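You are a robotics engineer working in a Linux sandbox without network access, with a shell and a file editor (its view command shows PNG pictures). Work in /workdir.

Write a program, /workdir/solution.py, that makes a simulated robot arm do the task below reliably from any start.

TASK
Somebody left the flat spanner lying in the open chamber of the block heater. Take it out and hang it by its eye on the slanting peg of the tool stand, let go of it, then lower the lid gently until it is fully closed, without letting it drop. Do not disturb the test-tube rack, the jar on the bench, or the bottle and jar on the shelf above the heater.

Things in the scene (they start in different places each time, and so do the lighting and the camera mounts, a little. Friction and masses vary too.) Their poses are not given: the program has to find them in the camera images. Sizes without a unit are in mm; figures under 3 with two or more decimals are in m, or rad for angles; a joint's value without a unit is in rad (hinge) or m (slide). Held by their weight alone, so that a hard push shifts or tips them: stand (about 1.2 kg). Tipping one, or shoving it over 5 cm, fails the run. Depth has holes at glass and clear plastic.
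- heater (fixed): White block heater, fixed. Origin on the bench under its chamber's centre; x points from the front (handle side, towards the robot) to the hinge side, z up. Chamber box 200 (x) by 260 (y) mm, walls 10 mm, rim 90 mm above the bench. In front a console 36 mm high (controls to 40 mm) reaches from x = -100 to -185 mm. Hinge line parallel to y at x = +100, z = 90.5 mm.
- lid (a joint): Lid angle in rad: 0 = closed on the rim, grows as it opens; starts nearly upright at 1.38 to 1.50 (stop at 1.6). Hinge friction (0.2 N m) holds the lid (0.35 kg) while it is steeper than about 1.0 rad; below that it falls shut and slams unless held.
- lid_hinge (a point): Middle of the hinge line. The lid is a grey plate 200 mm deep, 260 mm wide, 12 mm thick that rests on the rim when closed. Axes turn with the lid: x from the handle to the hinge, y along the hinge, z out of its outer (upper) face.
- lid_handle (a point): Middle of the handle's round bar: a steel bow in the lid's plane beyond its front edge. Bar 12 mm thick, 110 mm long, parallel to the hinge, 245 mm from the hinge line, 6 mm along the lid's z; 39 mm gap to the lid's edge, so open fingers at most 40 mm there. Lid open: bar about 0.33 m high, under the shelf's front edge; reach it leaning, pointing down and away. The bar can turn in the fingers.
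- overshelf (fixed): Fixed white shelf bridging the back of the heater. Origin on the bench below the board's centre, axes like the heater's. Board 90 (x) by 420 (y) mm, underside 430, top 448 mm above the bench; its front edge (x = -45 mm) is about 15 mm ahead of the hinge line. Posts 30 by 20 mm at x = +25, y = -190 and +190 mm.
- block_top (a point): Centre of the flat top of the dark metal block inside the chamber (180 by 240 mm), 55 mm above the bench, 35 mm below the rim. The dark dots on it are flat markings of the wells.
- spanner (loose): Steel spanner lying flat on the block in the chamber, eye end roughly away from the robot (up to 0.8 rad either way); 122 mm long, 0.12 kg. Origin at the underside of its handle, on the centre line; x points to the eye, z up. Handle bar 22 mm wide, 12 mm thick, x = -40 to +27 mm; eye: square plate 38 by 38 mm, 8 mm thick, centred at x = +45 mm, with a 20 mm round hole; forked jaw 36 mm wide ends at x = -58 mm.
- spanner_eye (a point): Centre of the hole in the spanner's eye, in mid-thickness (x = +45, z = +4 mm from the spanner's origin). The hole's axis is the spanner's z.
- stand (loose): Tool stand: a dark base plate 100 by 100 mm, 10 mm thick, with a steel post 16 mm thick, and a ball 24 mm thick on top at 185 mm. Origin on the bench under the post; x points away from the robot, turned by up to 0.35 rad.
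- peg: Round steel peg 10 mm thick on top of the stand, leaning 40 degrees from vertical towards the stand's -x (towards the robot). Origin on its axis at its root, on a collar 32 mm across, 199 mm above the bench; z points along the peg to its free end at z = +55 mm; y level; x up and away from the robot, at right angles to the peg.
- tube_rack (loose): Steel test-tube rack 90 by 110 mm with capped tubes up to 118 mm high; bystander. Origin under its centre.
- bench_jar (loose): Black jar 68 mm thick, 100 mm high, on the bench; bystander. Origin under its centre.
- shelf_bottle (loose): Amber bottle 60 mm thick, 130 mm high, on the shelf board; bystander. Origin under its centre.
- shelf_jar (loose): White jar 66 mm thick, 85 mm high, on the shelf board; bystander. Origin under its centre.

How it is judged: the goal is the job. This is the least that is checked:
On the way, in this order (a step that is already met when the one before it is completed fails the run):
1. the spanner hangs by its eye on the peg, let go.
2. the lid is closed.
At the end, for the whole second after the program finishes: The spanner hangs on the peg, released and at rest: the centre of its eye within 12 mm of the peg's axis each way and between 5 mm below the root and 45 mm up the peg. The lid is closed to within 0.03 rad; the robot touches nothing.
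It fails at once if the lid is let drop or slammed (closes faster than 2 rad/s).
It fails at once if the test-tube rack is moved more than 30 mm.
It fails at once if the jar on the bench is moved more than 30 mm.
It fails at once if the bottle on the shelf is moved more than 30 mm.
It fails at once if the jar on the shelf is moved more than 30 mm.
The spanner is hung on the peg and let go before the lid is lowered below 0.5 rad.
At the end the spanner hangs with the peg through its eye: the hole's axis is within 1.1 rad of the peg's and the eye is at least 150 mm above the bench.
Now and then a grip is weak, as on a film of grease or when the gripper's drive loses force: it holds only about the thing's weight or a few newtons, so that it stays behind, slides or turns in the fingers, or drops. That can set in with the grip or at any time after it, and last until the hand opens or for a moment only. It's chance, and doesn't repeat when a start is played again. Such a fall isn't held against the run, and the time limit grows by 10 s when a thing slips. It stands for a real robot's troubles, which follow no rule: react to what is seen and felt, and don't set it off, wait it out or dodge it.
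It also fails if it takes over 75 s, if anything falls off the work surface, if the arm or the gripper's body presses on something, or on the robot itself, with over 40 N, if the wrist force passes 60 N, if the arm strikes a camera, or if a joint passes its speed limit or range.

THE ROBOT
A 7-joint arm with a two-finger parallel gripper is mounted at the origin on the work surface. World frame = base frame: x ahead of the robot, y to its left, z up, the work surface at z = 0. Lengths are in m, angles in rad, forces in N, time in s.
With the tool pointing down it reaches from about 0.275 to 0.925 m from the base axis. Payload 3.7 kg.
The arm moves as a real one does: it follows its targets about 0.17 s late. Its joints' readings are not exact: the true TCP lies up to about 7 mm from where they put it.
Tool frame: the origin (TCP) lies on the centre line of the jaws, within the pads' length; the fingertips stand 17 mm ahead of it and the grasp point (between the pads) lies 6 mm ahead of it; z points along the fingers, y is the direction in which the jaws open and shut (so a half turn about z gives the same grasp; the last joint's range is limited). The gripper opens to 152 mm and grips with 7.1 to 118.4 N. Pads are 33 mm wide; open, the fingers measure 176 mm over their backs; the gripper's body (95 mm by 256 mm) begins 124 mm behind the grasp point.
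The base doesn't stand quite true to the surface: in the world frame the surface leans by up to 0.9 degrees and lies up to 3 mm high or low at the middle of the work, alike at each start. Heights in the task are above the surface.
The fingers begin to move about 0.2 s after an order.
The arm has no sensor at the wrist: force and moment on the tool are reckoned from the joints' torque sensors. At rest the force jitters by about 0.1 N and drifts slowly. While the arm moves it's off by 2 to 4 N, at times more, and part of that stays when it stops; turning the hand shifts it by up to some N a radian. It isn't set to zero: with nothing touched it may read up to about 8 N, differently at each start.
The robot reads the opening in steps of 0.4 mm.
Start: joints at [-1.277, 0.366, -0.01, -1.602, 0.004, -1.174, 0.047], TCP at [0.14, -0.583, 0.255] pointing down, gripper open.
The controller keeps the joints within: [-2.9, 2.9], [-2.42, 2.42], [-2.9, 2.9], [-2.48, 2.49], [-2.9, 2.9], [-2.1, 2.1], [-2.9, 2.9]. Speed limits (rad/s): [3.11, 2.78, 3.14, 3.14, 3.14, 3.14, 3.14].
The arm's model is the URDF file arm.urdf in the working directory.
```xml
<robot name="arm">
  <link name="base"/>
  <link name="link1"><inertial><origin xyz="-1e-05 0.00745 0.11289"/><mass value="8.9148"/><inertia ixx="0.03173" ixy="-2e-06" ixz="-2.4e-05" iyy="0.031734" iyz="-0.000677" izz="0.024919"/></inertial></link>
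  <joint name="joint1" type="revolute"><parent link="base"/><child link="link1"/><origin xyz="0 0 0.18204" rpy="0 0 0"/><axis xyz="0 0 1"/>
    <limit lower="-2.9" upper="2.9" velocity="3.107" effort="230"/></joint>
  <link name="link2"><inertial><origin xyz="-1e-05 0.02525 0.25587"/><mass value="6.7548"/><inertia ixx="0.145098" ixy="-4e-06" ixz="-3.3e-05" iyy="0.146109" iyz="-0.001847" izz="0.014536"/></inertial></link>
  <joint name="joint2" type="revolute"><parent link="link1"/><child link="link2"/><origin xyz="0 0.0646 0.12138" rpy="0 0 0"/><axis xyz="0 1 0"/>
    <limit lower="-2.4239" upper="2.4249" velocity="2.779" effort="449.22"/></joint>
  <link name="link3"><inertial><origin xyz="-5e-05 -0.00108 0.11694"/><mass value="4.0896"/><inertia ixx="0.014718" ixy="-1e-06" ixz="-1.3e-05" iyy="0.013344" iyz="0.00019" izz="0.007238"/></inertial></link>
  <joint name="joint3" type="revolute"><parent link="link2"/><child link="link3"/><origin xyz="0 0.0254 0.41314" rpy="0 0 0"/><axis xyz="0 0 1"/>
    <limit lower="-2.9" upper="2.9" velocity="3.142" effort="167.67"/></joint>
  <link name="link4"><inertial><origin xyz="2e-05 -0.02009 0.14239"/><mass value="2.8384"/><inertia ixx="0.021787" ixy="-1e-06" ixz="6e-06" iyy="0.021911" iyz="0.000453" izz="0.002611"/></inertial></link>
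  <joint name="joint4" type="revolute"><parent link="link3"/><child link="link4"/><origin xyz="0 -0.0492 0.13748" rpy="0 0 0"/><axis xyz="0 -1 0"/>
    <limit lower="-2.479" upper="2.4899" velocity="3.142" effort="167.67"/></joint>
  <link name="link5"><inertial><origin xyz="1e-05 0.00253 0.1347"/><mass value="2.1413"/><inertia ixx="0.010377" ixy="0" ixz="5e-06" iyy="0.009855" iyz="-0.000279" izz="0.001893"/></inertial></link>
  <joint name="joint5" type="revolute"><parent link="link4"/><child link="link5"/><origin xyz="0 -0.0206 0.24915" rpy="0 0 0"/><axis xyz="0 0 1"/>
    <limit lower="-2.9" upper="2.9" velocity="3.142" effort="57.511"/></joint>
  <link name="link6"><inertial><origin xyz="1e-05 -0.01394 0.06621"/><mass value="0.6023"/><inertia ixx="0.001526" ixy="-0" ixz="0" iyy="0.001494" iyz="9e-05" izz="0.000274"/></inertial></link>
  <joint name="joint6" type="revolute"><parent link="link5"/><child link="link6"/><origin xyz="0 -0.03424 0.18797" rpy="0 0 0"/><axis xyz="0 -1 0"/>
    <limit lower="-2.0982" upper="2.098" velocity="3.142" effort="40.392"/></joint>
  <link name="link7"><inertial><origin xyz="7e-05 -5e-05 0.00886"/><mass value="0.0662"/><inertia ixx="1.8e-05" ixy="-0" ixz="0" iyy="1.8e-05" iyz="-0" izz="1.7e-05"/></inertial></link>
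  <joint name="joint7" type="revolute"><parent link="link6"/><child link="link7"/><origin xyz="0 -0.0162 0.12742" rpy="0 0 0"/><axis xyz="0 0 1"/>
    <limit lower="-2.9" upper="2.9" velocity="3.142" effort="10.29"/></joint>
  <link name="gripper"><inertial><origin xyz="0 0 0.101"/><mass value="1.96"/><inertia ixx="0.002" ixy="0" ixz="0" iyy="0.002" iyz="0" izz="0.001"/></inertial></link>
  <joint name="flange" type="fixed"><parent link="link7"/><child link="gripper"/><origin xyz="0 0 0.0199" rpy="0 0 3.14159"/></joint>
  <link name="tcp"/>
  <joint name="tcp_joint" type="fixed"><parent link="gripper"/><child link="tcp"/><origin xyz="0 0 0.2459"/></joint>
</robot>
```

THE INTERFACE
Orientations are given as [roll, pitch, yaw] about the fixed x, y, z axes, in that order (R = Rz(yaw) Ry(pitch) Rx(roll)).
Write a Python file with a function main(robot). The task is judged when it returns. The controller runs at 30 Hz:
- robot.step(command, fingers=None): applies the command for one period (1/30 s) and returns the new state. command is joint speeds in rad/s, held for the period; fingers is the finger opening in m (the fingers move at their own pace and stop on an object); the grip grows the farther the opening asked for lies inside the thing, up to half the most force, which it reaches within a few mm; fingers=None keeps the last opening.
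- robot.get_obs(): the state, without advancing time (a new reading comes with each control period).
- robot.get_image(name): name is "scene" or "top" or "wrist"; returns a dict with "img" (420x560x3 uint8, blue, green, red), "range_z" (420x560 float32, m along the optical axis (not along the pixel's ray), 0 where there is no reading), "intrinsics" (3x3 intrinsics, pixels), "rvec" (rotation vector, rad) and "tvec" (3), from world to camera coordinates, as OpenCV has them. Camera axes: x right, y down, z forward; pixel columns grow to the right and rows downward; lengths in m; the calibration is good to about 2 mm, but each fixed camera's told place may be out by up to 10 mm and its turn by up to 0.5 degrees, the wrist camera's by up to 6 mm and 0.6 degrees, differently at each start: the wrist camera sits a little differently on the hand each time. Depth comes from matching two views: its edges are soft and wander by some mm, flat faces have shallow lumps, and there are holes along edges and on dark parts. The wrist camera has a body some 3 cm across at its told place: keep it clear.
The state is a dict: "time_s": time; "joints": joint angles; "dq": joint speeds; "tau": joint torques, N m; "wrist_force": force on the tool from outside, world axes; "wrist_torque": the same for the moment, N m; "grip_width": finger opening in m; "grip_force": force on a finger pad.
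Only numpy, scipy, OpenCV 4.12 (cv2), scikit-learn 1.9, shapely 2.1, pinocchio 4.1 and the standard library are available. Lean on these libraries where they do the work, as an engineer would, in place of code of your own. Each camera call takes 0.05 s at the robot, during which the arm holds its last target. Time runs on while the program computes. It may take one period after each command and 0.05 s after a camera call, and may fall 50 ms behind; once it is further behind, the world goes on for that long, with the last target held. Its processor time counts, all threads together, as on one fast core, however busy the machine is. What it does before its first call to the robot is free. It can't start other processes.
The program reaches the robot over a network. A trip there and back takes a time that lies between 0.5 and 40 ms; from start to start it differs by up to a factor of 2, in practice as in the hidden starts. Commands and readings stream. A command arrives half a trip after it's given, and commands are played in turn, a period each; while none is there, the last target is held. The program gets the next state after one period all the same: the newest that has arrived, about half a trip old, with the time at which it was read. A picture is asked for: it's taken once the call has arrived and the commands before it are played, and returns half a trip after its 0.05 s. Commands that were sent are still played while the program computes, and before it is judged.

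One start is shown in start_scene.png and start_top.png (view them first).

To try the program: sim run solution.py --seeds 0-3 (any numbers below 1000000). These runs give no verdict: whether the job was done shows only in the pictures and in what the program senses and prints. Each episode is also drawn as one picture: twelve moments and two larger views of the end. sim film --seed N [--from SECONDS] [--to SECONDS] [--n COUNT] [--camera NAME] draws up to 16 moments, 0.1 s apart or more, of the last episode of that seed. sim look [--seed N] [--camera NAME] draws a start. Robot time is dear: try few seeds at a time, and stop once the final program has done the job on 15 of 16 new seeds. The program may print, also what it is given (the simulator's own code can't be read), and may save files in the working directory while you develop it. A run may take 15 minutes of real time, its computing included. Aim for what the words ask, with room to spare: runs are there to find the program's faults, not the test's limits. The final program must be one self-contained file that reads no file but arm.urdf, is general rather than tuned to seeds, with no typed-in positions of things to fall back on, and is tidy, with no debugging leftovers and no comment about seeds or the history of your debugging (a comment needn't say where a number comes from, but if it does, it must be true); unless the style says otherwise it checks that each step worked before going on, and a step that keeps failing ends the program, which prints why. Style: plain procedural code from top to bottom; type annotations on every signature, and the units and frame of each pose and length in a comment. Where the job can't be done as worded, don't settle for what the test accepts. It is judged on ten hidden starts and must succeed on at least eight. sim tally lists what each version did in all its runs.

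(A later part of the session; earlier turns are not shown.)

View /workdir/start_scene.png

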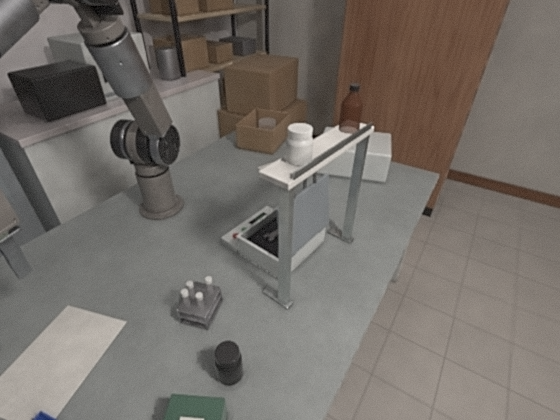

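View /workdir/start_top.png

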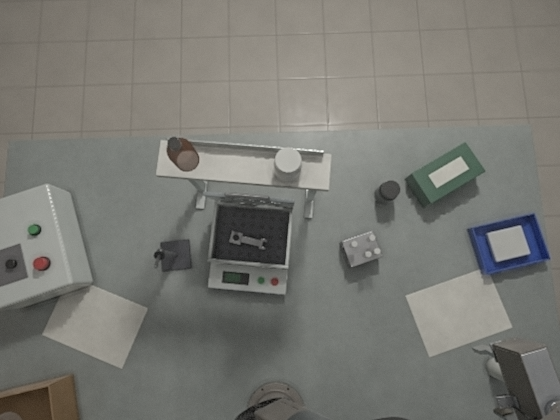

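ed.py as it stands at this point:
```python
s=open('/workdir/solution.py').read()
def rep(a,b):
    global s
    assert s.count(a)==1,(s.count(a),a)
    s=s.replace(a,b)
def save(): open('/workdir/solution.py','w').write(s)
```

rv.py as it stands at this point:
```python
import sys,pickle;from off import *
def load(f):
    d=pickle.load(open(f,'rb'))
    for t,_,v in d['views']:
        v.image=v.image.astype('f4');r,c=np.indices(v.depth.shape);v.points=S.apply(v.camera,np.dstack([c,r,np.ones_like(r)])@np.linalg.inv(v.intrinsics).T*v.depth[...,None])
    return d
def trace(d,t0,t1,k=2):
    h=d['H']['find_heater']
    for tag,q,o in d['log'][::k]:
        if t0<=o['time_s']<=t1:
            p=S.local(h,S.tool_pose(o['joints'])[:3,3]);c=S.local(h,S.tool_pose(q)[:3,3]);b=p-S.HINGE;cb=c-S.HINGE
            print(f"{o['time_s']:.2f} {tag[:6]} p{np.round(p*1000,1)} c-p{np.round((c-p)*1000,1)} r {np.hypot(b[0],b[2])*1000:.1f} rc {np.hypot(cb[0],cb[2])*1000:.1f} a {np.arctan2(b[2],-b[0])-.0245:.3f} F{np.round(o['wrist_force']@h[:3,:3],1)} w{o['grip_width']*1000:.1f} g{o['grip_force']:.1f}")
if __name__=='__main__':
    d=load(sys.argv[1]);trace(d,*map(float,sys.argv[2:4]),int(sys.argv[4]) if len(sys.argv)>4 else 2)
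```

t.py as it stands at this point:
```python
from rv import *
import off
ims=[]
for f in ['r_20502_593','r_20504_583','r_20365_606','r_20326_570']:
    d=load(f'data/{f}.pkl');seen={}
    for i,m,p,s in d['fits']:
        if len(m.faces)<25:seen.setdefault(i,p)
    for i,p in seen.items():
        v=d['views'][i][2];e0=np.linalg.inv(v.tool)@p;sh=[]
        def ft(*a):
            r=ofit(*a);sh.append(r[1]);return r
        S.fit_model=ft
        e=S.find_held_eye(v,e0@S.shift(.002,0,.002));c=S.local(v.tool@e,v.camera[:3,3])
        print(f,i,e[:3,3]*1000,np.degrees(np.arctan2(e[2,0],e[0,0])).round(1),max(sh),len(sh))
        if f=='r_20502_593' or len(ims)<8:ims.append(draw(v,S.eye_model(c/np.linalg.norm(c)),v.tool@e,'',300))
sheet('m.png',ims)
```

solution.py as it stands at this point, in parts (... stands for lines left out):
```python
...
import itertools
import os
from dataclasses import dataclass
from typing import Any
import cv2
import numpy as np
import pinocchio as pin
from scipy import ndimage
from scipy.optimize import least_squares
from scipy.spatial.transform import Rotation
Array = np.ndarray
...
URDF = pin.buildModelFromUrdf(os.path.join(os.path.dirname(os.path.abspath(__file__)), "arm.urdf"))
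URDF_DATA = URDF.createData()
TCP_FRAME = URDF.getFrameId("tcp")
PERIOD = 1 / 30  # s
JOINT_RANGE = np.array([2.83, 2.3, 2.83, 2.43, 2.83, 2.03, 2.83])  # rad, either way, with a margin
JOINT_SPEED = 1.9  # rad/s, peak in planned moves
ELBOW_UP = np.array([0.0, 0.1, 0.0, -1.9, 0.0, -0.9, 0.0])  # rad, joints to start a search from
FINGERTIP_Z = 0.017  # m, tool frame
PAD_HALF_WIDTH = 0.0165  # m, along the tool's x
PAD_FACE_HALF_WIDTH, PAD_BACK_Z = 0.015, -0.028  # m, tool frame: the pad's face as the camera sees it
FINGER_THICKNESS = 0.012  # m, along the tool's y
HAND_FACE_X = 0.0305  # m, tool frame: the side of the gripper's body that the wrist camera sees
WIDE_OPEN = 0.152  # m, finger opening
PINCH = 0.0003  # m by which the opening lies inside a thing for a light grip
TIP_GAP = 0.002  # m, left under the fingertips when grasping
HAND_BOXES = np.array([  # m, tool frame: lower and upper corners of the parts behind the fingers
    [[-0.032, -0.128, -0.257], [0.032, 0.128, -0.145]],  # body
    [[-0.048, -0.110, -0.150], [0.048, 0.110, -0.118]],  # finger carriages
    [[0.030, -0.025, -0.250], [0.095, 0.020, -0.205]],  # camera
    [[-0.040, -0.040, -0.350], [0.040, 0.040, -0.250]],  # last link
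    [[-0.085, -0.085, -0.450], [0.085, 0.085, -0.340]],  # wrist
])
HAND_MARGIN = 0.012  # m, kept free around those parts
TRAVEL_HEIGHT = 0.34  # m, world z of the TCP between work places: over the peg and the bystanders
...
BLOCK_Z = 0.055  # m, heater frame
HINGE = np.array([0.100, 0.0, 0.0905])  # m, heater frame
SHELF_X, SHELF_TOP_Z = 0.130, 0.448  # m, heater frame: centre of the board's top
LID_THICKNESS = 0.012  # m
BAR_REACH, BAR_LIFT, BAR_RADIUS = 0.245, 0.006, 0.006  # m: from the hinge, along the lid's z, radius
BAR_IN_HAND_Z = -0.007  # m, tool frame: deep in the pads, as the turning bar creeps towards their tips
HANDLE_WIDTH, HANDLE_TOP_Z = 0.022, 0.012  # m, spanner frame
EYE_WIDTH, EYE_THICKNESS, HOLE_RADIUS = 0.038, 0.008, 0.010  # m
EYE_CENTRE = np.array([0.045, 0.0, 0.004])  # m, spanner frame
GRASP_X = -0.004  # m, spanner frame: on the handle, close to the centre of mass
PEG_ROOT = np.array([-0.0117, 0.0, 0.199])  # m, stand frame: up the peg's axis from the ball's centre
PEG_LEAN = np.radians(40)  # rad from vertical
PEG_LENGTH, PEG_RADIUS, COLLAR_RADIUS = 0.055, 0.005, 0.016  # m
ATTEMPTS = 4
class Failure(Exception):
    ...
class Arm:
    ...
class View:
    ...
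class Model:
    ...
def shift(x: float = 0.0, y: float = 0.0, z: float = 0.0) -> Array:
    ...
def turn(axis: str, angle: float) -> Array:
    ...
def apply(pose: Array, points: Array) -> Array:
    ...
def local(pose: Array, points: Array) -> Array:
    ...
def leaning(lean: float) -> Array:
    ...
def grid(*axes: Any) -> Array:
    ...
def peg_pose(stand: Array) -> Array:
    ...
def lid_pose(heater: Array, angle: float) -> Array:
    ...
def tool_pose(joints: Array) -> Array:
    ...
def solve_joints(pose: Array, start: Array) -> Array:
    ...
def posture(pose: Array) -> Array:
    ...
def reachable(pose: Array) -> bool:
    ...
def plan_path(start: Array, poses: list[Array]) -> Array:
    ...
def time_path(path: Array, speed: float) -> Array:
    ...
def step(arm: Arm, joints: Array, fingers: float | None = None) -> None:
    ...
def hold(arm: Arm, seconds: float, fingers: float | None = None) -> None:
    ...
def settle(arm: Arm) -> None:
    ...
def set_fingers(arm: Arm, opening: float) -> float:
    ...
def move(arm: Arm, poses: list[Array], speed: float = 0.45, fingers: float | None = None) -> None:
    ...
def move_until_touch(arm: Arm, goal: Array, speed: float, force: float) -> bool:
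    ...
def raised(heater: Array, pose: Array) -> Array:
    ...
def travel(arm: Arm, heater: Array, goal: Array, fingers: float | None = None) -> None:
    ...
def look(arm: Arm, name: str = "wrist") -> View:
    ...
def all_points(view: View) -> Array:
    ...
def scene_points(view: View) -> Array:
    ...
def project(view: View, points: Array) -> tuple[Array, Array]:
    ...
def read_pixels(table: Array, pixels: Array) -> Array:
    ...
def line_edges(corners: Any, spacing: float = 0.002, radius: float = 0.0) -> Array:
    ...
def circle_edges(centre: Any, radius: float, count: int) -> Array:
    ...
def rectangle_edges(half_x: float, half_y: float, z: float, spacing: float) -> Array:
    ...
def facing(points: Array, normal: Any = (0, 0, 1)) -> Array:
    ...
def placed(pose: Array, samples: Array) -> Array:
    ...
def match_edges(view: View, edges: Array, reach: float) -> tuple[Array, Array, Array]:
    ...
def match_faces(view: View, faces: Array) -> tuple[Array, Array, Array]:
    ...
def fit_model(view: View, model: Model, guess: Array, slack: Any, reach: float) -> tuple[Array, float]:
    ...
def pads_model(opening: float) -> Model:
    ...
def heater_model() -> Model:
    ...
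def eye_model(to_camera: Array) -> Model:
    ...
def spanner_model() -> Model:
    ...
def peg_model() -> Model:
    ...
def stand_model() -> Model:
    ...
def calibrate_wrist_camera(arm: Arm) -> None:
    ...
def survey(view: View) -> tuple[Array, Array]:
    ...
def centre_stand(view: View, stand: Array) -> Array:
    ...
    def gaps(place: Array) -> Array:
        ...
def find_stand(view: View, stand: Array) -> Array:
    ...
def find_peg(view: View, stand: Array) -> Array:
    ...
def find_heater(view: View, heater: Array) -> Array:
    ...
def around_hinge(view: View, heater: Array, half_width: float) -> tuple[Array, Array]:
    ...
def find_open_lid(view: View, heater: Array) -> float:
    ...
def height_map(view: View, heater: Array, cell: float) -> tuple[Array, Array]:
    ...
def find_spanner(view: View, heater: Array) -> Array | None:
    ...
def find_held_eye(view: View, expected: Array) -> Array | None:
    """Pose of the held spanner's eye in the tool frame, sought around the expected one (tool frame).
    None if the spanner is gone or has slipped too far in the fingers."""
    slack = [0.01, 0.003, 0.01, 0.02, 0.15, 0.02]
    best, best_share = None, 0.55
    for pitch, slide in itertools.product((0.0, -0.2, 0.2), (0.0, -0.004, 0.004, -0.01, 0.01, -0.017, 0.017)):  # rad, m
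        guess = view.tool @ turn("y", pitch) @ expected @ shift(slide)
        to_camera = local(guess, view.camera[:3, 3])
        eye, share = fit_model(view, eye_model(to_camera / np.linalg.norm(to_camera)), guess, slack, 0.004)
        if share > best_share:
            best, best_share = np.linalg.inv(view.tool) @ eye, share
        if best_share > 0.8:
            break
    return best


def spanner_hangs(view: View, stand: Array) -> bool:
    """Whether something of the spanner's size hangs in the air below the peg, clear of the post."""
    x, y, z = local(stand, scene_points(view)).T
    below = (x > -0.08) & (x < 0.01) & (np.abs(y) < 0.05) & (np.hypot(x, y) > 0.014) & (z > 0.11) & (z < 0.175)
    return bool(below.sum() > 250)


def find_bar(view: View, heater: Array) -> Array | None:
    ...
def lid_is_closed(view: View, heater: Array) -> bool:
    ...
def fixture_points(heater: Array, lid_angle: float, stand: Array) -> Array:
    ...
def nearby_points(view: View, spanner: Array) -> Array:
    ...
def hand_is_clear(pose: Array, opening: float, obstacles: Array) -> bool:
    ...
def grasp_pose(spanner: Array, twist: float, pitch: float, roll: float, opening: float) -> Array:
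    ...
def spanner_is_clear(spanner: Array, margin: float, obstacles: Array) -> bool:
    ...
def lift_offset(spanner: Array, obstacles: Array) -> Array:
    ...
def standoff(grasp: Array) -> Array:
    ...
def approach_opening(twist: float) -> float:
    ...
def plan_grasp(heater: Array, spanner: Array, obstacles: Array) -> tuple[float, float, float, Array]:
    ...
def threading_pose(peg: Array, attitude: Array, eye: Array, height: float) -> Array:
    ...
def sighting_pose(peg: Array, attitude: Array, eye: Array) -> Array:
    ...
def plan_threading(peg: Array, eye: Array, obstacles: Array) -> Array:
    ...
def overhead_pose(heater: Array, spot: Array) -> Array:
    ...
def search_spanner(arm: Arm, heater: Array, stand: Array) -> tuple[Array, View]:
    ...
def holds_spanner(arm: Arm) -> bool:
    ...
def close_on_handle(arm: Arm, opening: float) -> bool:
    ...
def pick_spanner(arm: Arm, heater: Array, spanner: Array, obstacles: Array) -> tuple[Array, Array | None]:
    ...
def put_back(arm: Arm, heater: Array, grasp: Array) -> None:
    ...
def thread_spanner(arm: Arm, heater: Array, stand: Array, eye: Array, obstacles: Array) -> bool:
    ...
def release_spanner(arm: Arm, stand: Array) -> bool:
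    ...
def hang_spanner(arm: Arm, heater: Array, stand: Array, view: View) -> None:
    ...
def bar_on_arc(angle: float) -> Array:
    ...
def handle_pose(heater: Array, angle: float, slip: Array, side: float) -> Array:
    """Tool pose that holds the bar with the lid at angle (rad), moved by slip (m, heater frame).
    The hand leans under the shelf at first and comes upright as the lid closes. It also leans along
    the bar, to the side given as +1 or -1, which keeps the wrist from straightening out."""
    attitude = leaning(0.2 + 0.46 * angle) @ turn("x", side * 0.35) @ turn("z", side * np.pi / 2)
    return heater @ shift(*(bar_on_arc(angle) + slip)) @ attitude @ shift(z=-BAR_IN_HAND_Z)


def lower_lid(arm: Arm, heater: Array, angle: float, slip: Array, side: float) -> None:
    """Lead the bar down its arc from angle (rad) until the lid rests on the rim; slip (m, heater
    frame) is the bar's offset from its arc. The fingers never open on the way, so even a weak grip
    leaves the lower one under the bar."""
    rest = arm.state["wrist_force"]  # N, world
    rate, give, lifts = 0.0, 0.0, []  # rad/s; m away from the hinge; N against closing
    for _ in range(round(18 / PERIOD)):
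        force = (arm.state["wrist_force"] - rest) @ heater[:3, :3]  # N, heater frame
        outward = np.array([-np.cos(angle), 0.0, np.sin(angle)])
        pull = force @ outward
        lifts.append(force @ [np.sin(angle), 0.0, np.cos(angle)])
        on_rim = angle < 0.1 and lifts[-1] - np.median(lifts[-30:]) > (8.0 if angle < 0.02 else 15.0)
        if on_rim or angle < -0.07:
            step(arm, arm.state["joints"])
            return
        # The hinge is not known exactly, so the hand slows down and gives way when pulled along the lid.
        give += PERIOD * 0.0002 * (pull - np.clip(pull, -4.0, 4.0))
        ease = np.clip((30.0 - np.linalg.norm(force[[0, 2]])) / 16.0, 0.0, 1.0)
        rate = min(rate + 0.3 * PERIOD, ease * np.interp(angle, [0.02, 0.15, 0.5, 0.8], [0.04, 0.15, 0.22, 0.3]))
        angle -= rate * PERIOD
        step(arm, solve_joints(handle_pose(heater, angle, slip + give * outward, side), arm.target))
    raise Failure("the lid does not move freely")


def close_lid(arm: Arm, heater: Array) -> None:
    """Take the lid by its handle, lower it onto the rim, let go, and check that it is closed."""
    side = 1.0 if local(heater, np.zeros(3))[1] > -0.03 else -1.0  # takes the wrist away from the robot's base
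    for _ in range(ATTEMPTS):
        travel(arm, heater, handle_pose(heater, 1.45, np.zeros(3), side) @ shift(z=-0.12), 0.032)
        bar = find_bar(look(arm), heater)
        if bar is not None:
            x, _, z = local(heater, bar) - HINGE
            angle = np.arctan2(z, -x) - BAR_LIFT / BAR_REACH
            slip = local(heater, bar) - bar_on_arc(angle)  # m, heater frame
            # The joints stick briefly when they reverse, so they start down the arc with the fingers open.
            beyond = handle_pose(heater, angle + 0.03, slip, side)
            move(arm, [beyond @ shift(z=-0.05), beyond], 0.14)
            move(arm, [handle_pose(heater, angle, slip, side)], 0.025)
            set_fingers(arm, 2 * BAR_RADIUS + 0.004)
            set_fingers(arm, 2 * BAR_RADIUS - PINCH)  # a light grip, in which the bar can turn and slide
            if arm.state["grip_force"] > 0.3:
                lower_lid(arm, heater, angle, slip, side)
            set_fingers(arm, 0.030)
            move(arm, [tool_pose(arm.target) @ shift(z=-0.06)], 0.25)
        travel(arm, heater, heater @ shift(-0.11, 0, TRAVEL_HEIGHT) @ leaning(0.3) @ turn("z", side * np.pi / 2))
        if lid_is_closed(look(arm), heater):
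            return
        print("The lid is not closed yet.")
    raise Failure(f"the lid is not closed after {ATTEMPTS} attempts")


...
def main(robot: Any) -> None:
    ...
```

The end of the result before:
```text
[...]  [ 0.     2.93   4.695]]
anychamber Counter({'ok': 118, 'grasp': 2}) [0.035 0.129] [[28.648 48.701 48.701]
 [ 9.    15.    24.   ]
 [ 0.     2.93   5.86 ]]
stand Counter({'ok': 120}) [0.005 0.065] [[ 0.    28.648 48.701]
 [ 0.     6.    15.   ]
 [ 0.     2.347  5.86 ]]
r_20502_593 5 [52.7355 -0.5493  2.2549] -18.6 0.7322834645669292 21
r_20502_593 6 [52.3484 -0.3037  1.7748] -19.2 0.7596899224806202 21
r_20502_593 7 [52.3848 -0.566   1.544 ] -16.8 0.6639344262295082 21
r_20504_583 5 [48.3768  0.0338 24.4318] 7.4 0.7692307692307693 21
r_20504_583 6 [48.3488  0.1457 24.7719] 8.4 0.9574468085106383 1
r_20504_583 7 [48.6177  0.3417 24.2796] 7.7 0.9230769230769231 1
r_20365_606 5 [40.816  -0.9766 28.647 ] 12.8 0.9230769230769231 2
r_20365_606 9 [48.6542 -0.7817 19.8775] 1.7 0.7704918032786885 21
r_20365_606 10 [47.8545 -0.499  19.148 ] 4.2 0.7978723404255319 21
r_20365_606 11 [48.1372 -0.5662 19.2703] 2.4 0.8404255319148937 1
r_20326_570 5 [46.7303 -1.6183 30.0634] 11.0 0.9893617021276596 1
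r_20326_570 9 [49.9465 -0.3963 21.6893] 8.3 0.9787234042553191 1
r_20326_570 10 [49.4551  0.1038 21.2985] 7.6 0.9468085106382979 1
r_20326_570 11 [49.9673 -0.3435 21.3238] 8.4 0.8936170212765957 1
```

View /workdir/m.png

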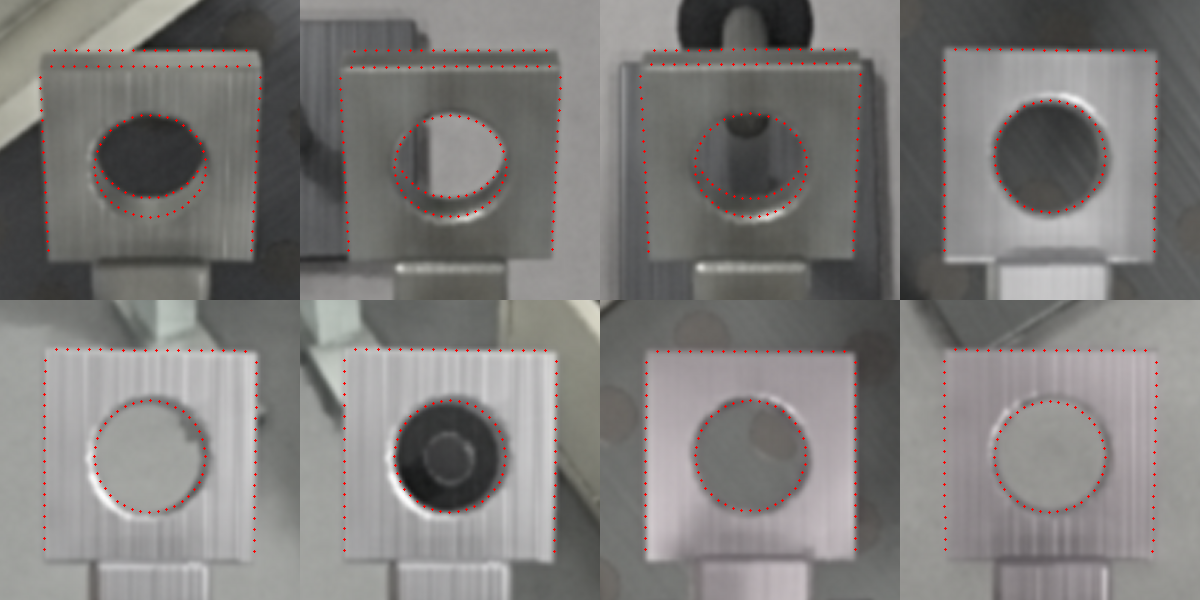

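```bash
cd /workdir; rm data/r_199* data/r_200* data/r_201* data/r_202*; sim run dev.py --seeds 8-11 | grep -v "plan_thr\|find_heater\|find_stand"
```

```text
seed 8: ran (43.55 s, 0.3 s of it while the program computed)
  peaks (forces smoothed over 0.04 s; joint_speed as a share of its limit): {'wrist_N': 17.66, 'joint_speed': 0.61}
  printed:
    5.2 find_spanner (array([-0.0226,  0.0095,  0.0549]), np.float64(1.44), [0.98, 0.66, 0.98, 0.71])
    5.2 plan_grasp (-0.85, array([ 6.    , -1.0304]), array([0.006, 0.   ]))
    14.1 find_held_eye (array([41.0558, -0.0574, 21.8426]), np.float64(6.8), 1.0)
    14.1 pick_spanner 0.81
    17.2 find_held_eye (array([40.9099,  0.005 , 22.409 ]), np.float64(5.4), 0.89)
    17.2 find_peg (array([ 0.6666,  0.1786, -0.1474]), 0.77)
    18.5 find_held_eye (array([41.3275,  0.194 , 22.6661]), np.float64(5.5), 0.97)
    20.6 move_until_touch (False, array([0.3284, 0.2871, 0.6169]))
    22.1 move_until_touch (False, array([0.3406, 0.3349, 0.6734]))
    24.4 spanner_hangs True
    The spanner hangs on the peg.
    27.0 find_bar (np.float64(0.2472), np.float64(1.492))
    38.5 lower_lid done
    42.1 lid_is_closed True
    The lid is closed.
    peakF {'': 8, 'pick_spanner': 11, 'thread_spanner': 10, 'release_spanner': 6, 'close_lid': 7, 'lower_lid': 20}
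    /workdir/data/r_20763_583.pkl
seed 9: ran (43.51 s, 0.36 s of it while the program computed)
  peaks (forces smoothed over 0.04 s; joint_speed as a share of its limit): {'wrist_N': 13.86, 'joint_speed': 0.6}
  printed:
    3.8 find_spanner (array([-0.0214,  0.0208,  0.0547]), np.float64(1.59), [0.95, 0.61, 0.95, 0.63])
    3.8 plan_grasp (-0.85, array([18.,  0.]), array([0., 0.]))
    13.1 find_held_eye (array([33.277 , -1.0575, 32.5875]), np.float64(16.6), 0.95)
    13.1 pick_spanner 0.85
    15.6 find_held_eye (array([33.2855, -0.8464, 32.7945]), np.float64(17.7), 0.97)
    15.6 find_peg (array([-0.6046, -0.0826,  0.2486]), 0.77)
    16.8 find_held_eye (array([33.5288, -1.1804, 32.4642]), np.float64(18.3), 0.94)
    19.0 move_until_touch (False, array([-0.004 , -0.5391,  0.4645]))
    20.4 move_until_touch (False, array([ 0.0023, -0.5835,  0.5211]))
    22.9 spanner_hangs True
    The spanner hangs on the peg.
    25.1 find_bar (np.float64(0.2444), np.float64(1.417))
    38.6 lower_lid done
    42.1 lid_is_closed True
    The lid is closed.
    peakF {'': 6, 'pick_spanner': 9, 'thread_spanner': 9, 'release_spanner': 6, 'close_lid': 5, 'lower_lid': 14}
    /workdir/data/r_20764_606.pkl
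seed 10: ran (43.13 s, 0.64 s of it while the program computed)
  peaks (forces smoothed over 0.04 s; joint_speed as a share of its limit): {'wrist_N': 23.41, 'joint_speed': 0.61}
  printed:
    3.9 find_spanner (array([-0.0237,  0.0244,  0.0548]), np.float64(1.85), [0.97, 0.61, 0.97, 0.66])
    3.9 plan_grasp (0.85, array([-12.,   0.]), array([0.012, 0.   ]))
    14.0 find_held_eye (array([45.6404, -0.3687,  8.8122]), np.float64(-6.1), 0.92)
    14.0 pick_spanner 0.98
    16.6 find_held_eye (array([45.5343, -0.2925,  9.0153]), np.float64(-6.0), 0.44)
    16.6 find_peg (array([ 0.171 , -0.6287, -0.0941]), 0.72)
    18.0 find_held_eye (array([45.8643, -0.4388,  9.2454]), np.float64(-11.1), 0.46)
    20.3 move_until_touch (False, array([ 0.1768, -0.4773,  0.6708]))
    21.8 move_until_touch (False, array([ 0.185 , -0.5036,  0.7341]))
    24.0 spanner_hangs True
    The spanner hangs on the peg.
    26.7 find_bar (np.float64(0.2463), np.float64(1.411))
    38.2 lower_lid done
    41.7 lid_is_closed True
    The lid is closed.
    peakF {'': 5, 'pick_spanner': 9, 'thread_spanner': 6, 'release_spanner': 4, 'close_lid': 6, 'lower_lid': 26}
    /workdir/data/r_20764_607.pkl
seed 11: ran (42.58 s, 0.28 s of it while the program computed)
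  peaks (forces smoothed over 0.04 s; joint_speed as a share of its limit): {'wrist_N': 19.76, 'joint_speed': 0.61}
  printed:
    5.2 find_spanner (array([-0.0171,  0.0011,  0.0546]), np.float64(1.28), [0.98, 0.68, 0.98, 0.98])
    5.2 plan_grasp (-0.7, array([6., 0.]), array([0., 0.]))
    13.9 find_held_eye (array([44.6917, -0.0352, 21.346 ]), np.float64(5.5), 0.92)
    13.9 pick_spanner 0.89
    16.9 find_held_eye (array([44.321 ,  0.7097, 22.1061]), np.float64(5.4), 0.86)
    16.9 find_peg (array([0.9346, 1.3947, 0.3037]), 0.74)
    18.1 find_held_eye (array([44.6602,  0.8048, 21.8641]), np.float64(6.4), 0.9)
    20.2 move_until_touch (False, array([0.0265, 0.7718, 0.5531]))
    21.7 move_until_touch (False, array([0.0406, 0.8251, 0.6065]))
    24.0 spanner_hangs True
    The spanner hangs on the peg.
    26.4 find_bar (np.float64(0.2466), np.float64(1.507))
    37.7 lower_lid done
    41.2 lid_is_closed True
    The lid is closed.
    peakF {'': 5, 'pick_spanner': 21, 'thread_spanner': 5, 'release_spanner': 3, 'close_lid': 7, 'lower_lid': 21}
    /workdir/data/r_20762_573.pkl
seed 8 drawn, picture: /workdir/pics/film_27_8.png
seed 9 drawn, picture: /workdir/pics/film_27_9.png
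seed 10 drawn, picture: /workdir/pics/film_27_10.png
seed 11 drawn, picture: /workdir/pics/film_27_11.png
4 run
```

```bash
cd /workdir; python3 - <<'E'
from ed import *
import ed
def block(a,b,new):
    i=ed.s.index(a);j=ed.s.index(b,i);ed.s=ed.s[:i]+new+ed.s[j:]
block("    slack = [0.01, 0.003, 0.01, 0.02, 0.15, 0.02]","def spanner_hangs(",'''    slack = [0.01, 0.003, 0.01, 0.02, 0.04, 0.02]
    best, best_score = None, 0.5
    for pitch, slide in itertools.product((0.0, -0.2, 0.2), (0.0, -0.004, 0.004, -0.01, 0.01, -0.017, 0.017)):  # rad, m
        guess = view.tool @ turn("y", pitch) @ expected @ shift(slide)
        to_camera = local(guess, view.camera[:3, 3])
        eye, share = fit_model(view, eye_model(to_camera / np.linalg.norm(to_camera)), guess, slack, 0.004)
        score = share - 0.5 * abs(pitch)  # a turn in the fingers is the less likely explanation
        if score > best_score:
            best, best_score = np.linalg.inv(view.tool) @ eye, score
        if best_score > 0.8:
            break
    return best


''')
rep("def lower_lid(",'''def holds_bar(arm: Arm) -> bool:
    """Whether the handle's bar is between the fingers: felt on the pads, or else seen beside them."""
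    if arm.state["grip_force"] > 0.5:
        return True
    settle(arm)
    view = look(arm)
    x, y, z = local(view.tool, all_points(view)).T
    return bool(np.sum((x > 0.024) & (x < 0.04) & (np.abs(y) < 0.01) & (z > -0.04) & (z < 0.035)) > 100)


def lower_lid(''')
rep('''until the lid rests on the rim; slip (m, heater
    frame) is the bar's offset from its arc. The fingers never open on the way, so even a weak grip
    leaves the lower one under the bar."""''','''until the lid rests on the rim or the bar is lost.
    slip (m, heater frame) is the bar's offset from its arc."""''')
rep('''    for _ in range(round(18 / PERIOD)):
''','''    unfelt = 0  # periods without force on the pads
    for _ in range(round(20 / PERIOD)):
        unfelt = unfelt + 1 if arm.state["grip_force"] < 0.2 else 0
        if unfelt > 12:
            if not holds_bar(arm):
                print("The lid's handle slipped out of the fingers.")
                return
            rate, unfelt = 0.0, -20
''')
rep('if arm.state["grip_force"] > 0.3:','if holds_bar(arm):')
save()
E
cat > t.py <<'E'
from rv import *
import glob
for f in sorted(glob.glob('data/r_*.pkl')):
  try:d=load(f)
  except Exception as e:continue
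  st=d['H']['find_stand'];out=[]
  for t,tt,v in d['views']:
    if t=='release_spanner' or v is d['views'][2][2]:
        x,y,z=S.local(st,S.scene_points(v)).T;out.append(int(((x > -0.08) & (x < 0.01) & (np.abs(y) < 0.05) & (np.hypot(x, y) > 0.014) & (z > 0.11) & (z < 0.175)).sum()))
  v=d['views'][1][2];h,s0=S.survey(v);P=S.all_points(v);P=P[(P[:,0]>.3)&(abs(P[:,1])<.5)];x,y,z=S.local(h,P).T
  tall=P[(z>.15)&(z<.26)&(x<.15)&(abs(y)>.17)&~((x>.06)&(abs(y)<.24))];n=np.linalg.norm(tall[:,:2]-s0[:2,3],axis=1)<.06
  L=d['log'];F=np.array([o['wrist_force'] for t,q,o in L]);ax=S.peg_pose(st)[:3,2];idx=[i for i,l in enumerate(L) if l[0]=='thread_spanner'][-105:]
  a=F[idx]@ax
  print(f,out,'tall',n.sum(),(~n).sum(),'err',((s0-st)[:2,3]*1000).round(),((h-d['H']['find_heater'])[:2,3]*1000).round(),'axial',(a.max()-a[0]).round(1),np.ptp(a).round(1), 'ming',min([o['grip_force'] for t,q,o in L if t=='lower_lid'][:250] or [0]))
for f in ['c_6038','c_5802']:
    d=pickle.load(open(f'data/{f}.pkl','rb'));a=arm(d['start']);S.calibrate_wrist_camera(a);h,st=S.survey(S.look(a,'top'))
    st=S.find_stand(S.look(arm(d['peg3'],a.camera_shift)),st);x,y,z=S.local(st,S.scene_points(S.look(arm(d['peg1'],a.camera_shift)))).T
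    print('empty',((x > -0.08) & (x < 0.01) & (np.abs(y) < 0.05) & (np.hypot(x, y) > 0.014) & (z > 0.11) & (z < 0.175)).sum())
for f,p in (('r_20764_607',-12),('r_20764_606',18),('r_20502_593',-20)):
    d=load(f'data/{f}.pkl');e=np.linalg.inv(S.grasp_pose(np.eye(4),0,np.radians(p),0,.022))@S.shift(*S.EYE_CENTRE)
    for i in (5,6,7):
        e=S.find_held_eye(d['views'][i][2],e);print(f,e[:3,3]*1000,np.degrees(np.arctan2(e[2,0],e[0,0])).round(1))
E
python3 t.py
```

```text
data/r_20326_570.pkl [83, 1592] tall 62 1 err [-5. -1.] [ 4. -3.] axial 2.7 3.7 ming 0.0
data/r_20365_606.pkl [51, 1582] tall 50 5 err [-11.   9.] [1. 7.] axial 2.6 3.8 ming 2.7666025422513485
data/r_20473_589.pkl [38, 1549] tall 76 0 err [-17.  -1.] [10. 12.] axial 2.3 4.3 ming 0.0
Traceback (most recent call last):
  File "/workdir/t.py", line 14, in <module>
    print(f,out,'tall',n.sum(),(~n).sum(),'err',((s0-st)[:2,3]*1000).round(),((h-d['H']['find_heater'])[:2,3]*1000).round(),'axial',(a.max()-a[0]).round(1),np.ptp(a).round(1), 'ming',min([o['grip_force'] for t,q,o in L if t=='lower_lid'][:250] or [0]))
                                                                                                                                     ~~~~~^^
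ValueError: zero-size array to reduction operation maximum which has no identity
```

```bash
cd /workdir; rm data/r_20493_606.pkl; python3 t.py; cat > t2.py <<'E'
from rv import *
import glob
for f in sorted(glob.glob('data/r_*.pkl')):
  d=pickle.load(open(f,'rb'));L=[o for t,q,o in d['log'] if t=='lower_lid'];h=d['H']['find_heater']
  i=next(i for i,o in enumerate(L) if o['grip_width']>.0135)
  print(f,[round(o['grip_force'],1) for o in L[:i:20]],'tcp z at end',round(S.local(h,S.tool_pose(L[i]['joints'])[:3,3])[2]*1000,1),'Fz',round(max(o['wrist_force'][2] for o in L[i-10:i])-L[0]['wrist_force'][2]))
E
python3 t2.py
```

```text
data/r_20326_570.pkl [83, 1592] tall 62 1 err [-5. -1.] [ 4. -3.] axial 2.7 3.7 ming 0.0
data/r_20365_606.pkl [51, 1582] tall 50 5 err [-11.   9.] [1. 7.] axial 2.6 3.8 ming 2.7666025422513485
data/r_20473_589.pkl [38, 1549] tall 76 0 err [-17.  -1.] [10. 12.] axial 2.3 4.3 ming 0.0
data/r_20502_593.pkl [49, 1488] tall 33 3 err [-7.  5.] [11. 21.] axial 1.5 4.1 ming 0.0
data/r_20504_583.pkl [57, 1505] tall 66 1 err [-10.  -0.] [12.  5.] axial 1.3 3.8 ming 0.0
data/r_20762_573.pkl [32, 1597] tall 84 0 err [-25.   7.] [-3. 27.] axial 4.4 4.5 ming 0.0
data/r_20763_583.pkl [57, 1575] tall 66 1 err [-10.  -0.] [12.  5.] axial 2.9 3.9 ming 0.0
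data/r_20764_606.pkl [53, 1559] tall 70 0 err [ 2. 10.] [15. 32.] axial 2.0 3.9 ming 3.105926737189293
data/r_20764_607.pkl [59, 1479] tall 65 0 err [-8.  5.] [ 5. -4.] axial 2.4 3.8 ming 0.0
empty 10
empty 15
r_20764_607 [46.2564 -0.3886  9.323 ] -11.7
r_20764_607 [45.6632 -0.2701  9.3033] -11.2
r_20764_607 [45.865  -0.4458  9.4589] -10.8
r_20764_606 [33.2339 -1.0251 32.7106] 17.9
r_20764_606 [33.3028 -0.815  32.5857] 17.8
r_20764_606 [33.5112 -1.1802 32.3666] 17.9
r_20502_593 [52.7531 -0.5033  1.9666] -19.7
r_20502_593 [52.3286 -0.3138  1.9555] -19.0
r_20502_593 [52.6065 -0.5761  1.635 ] -19.0
data/r_20326_570.pkl [6.0, 5.8, 3.0, 6.0, 6.2, 6.7, 7.6, 7.5, 7.5, 7.8, 10.0, 9.6] tcp z at end 93.4 Fz 10
data/r_20365_606.pkl [2.8, 9.8, 5.6, 3.8, 6.3, 6.6, 6.8, 6.9, 9.0, 9.9, 11.4, 13.0, 12.2, 11.8] tcp z at end 104.0 Fz 27
data/r_20473_589.pkl [5.6, 6.2, 6.5, 6.4, 6.4, 7.4, 7.3, 7.6, 7.5, 7.7, 10.4, 9.0, 8.2] tcp z at end 99.1 Fz 20
data/r_20502_593.pkl [3.7, 4.2, 5.0, 5.0, 5.6, 6.8, 7.5, 10.2, 10.9, 14.4, 13.4, 12.7] tcp z at end 100.5 Fz 30
data/r_20504_583.pkl [3.4, 3.9, 4.4, 4.2, 4.3, 5.9, 5.6, 5.1, 4.8, 4.7, 8.6, 6.9, 5.3] tcp z at end 92.7 Fz 16
data/r_20762_573.pkl [3.1, 3.7, 4.5, 4.4, 4.5, 5.8, 5.9, 6.4, 6.6, 7.5, 10.5, 9.2] tcp z at end 97.0 Fz 17
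data/r_20763_583.pkl [3.4, 3.9, 4.6, 4.2, 4.3, 6.0, 5.6, 5.8, 5.8, 5.2, 7.8, 6.8, 5.7] tcp z at end 93.6 Fz 15
data/r_20764_606.pkl [4.2, 4.5, 4.7, 4.1, 4.4, 5.9, 5.2, 4.9, 4.1, 3.2, 3.9, 4.0, 4.4, 5.2, 5.0] tcp z at end 72.9 Fz 13
data/r_20764_607.pkl [2.8, 3.5, 3.2, 3.6, 4.0, 4.6, 4.9, 5.4, 5.7, 9.9, 8.1, 7.9] tcp z at end 95.4 Fz 8
```

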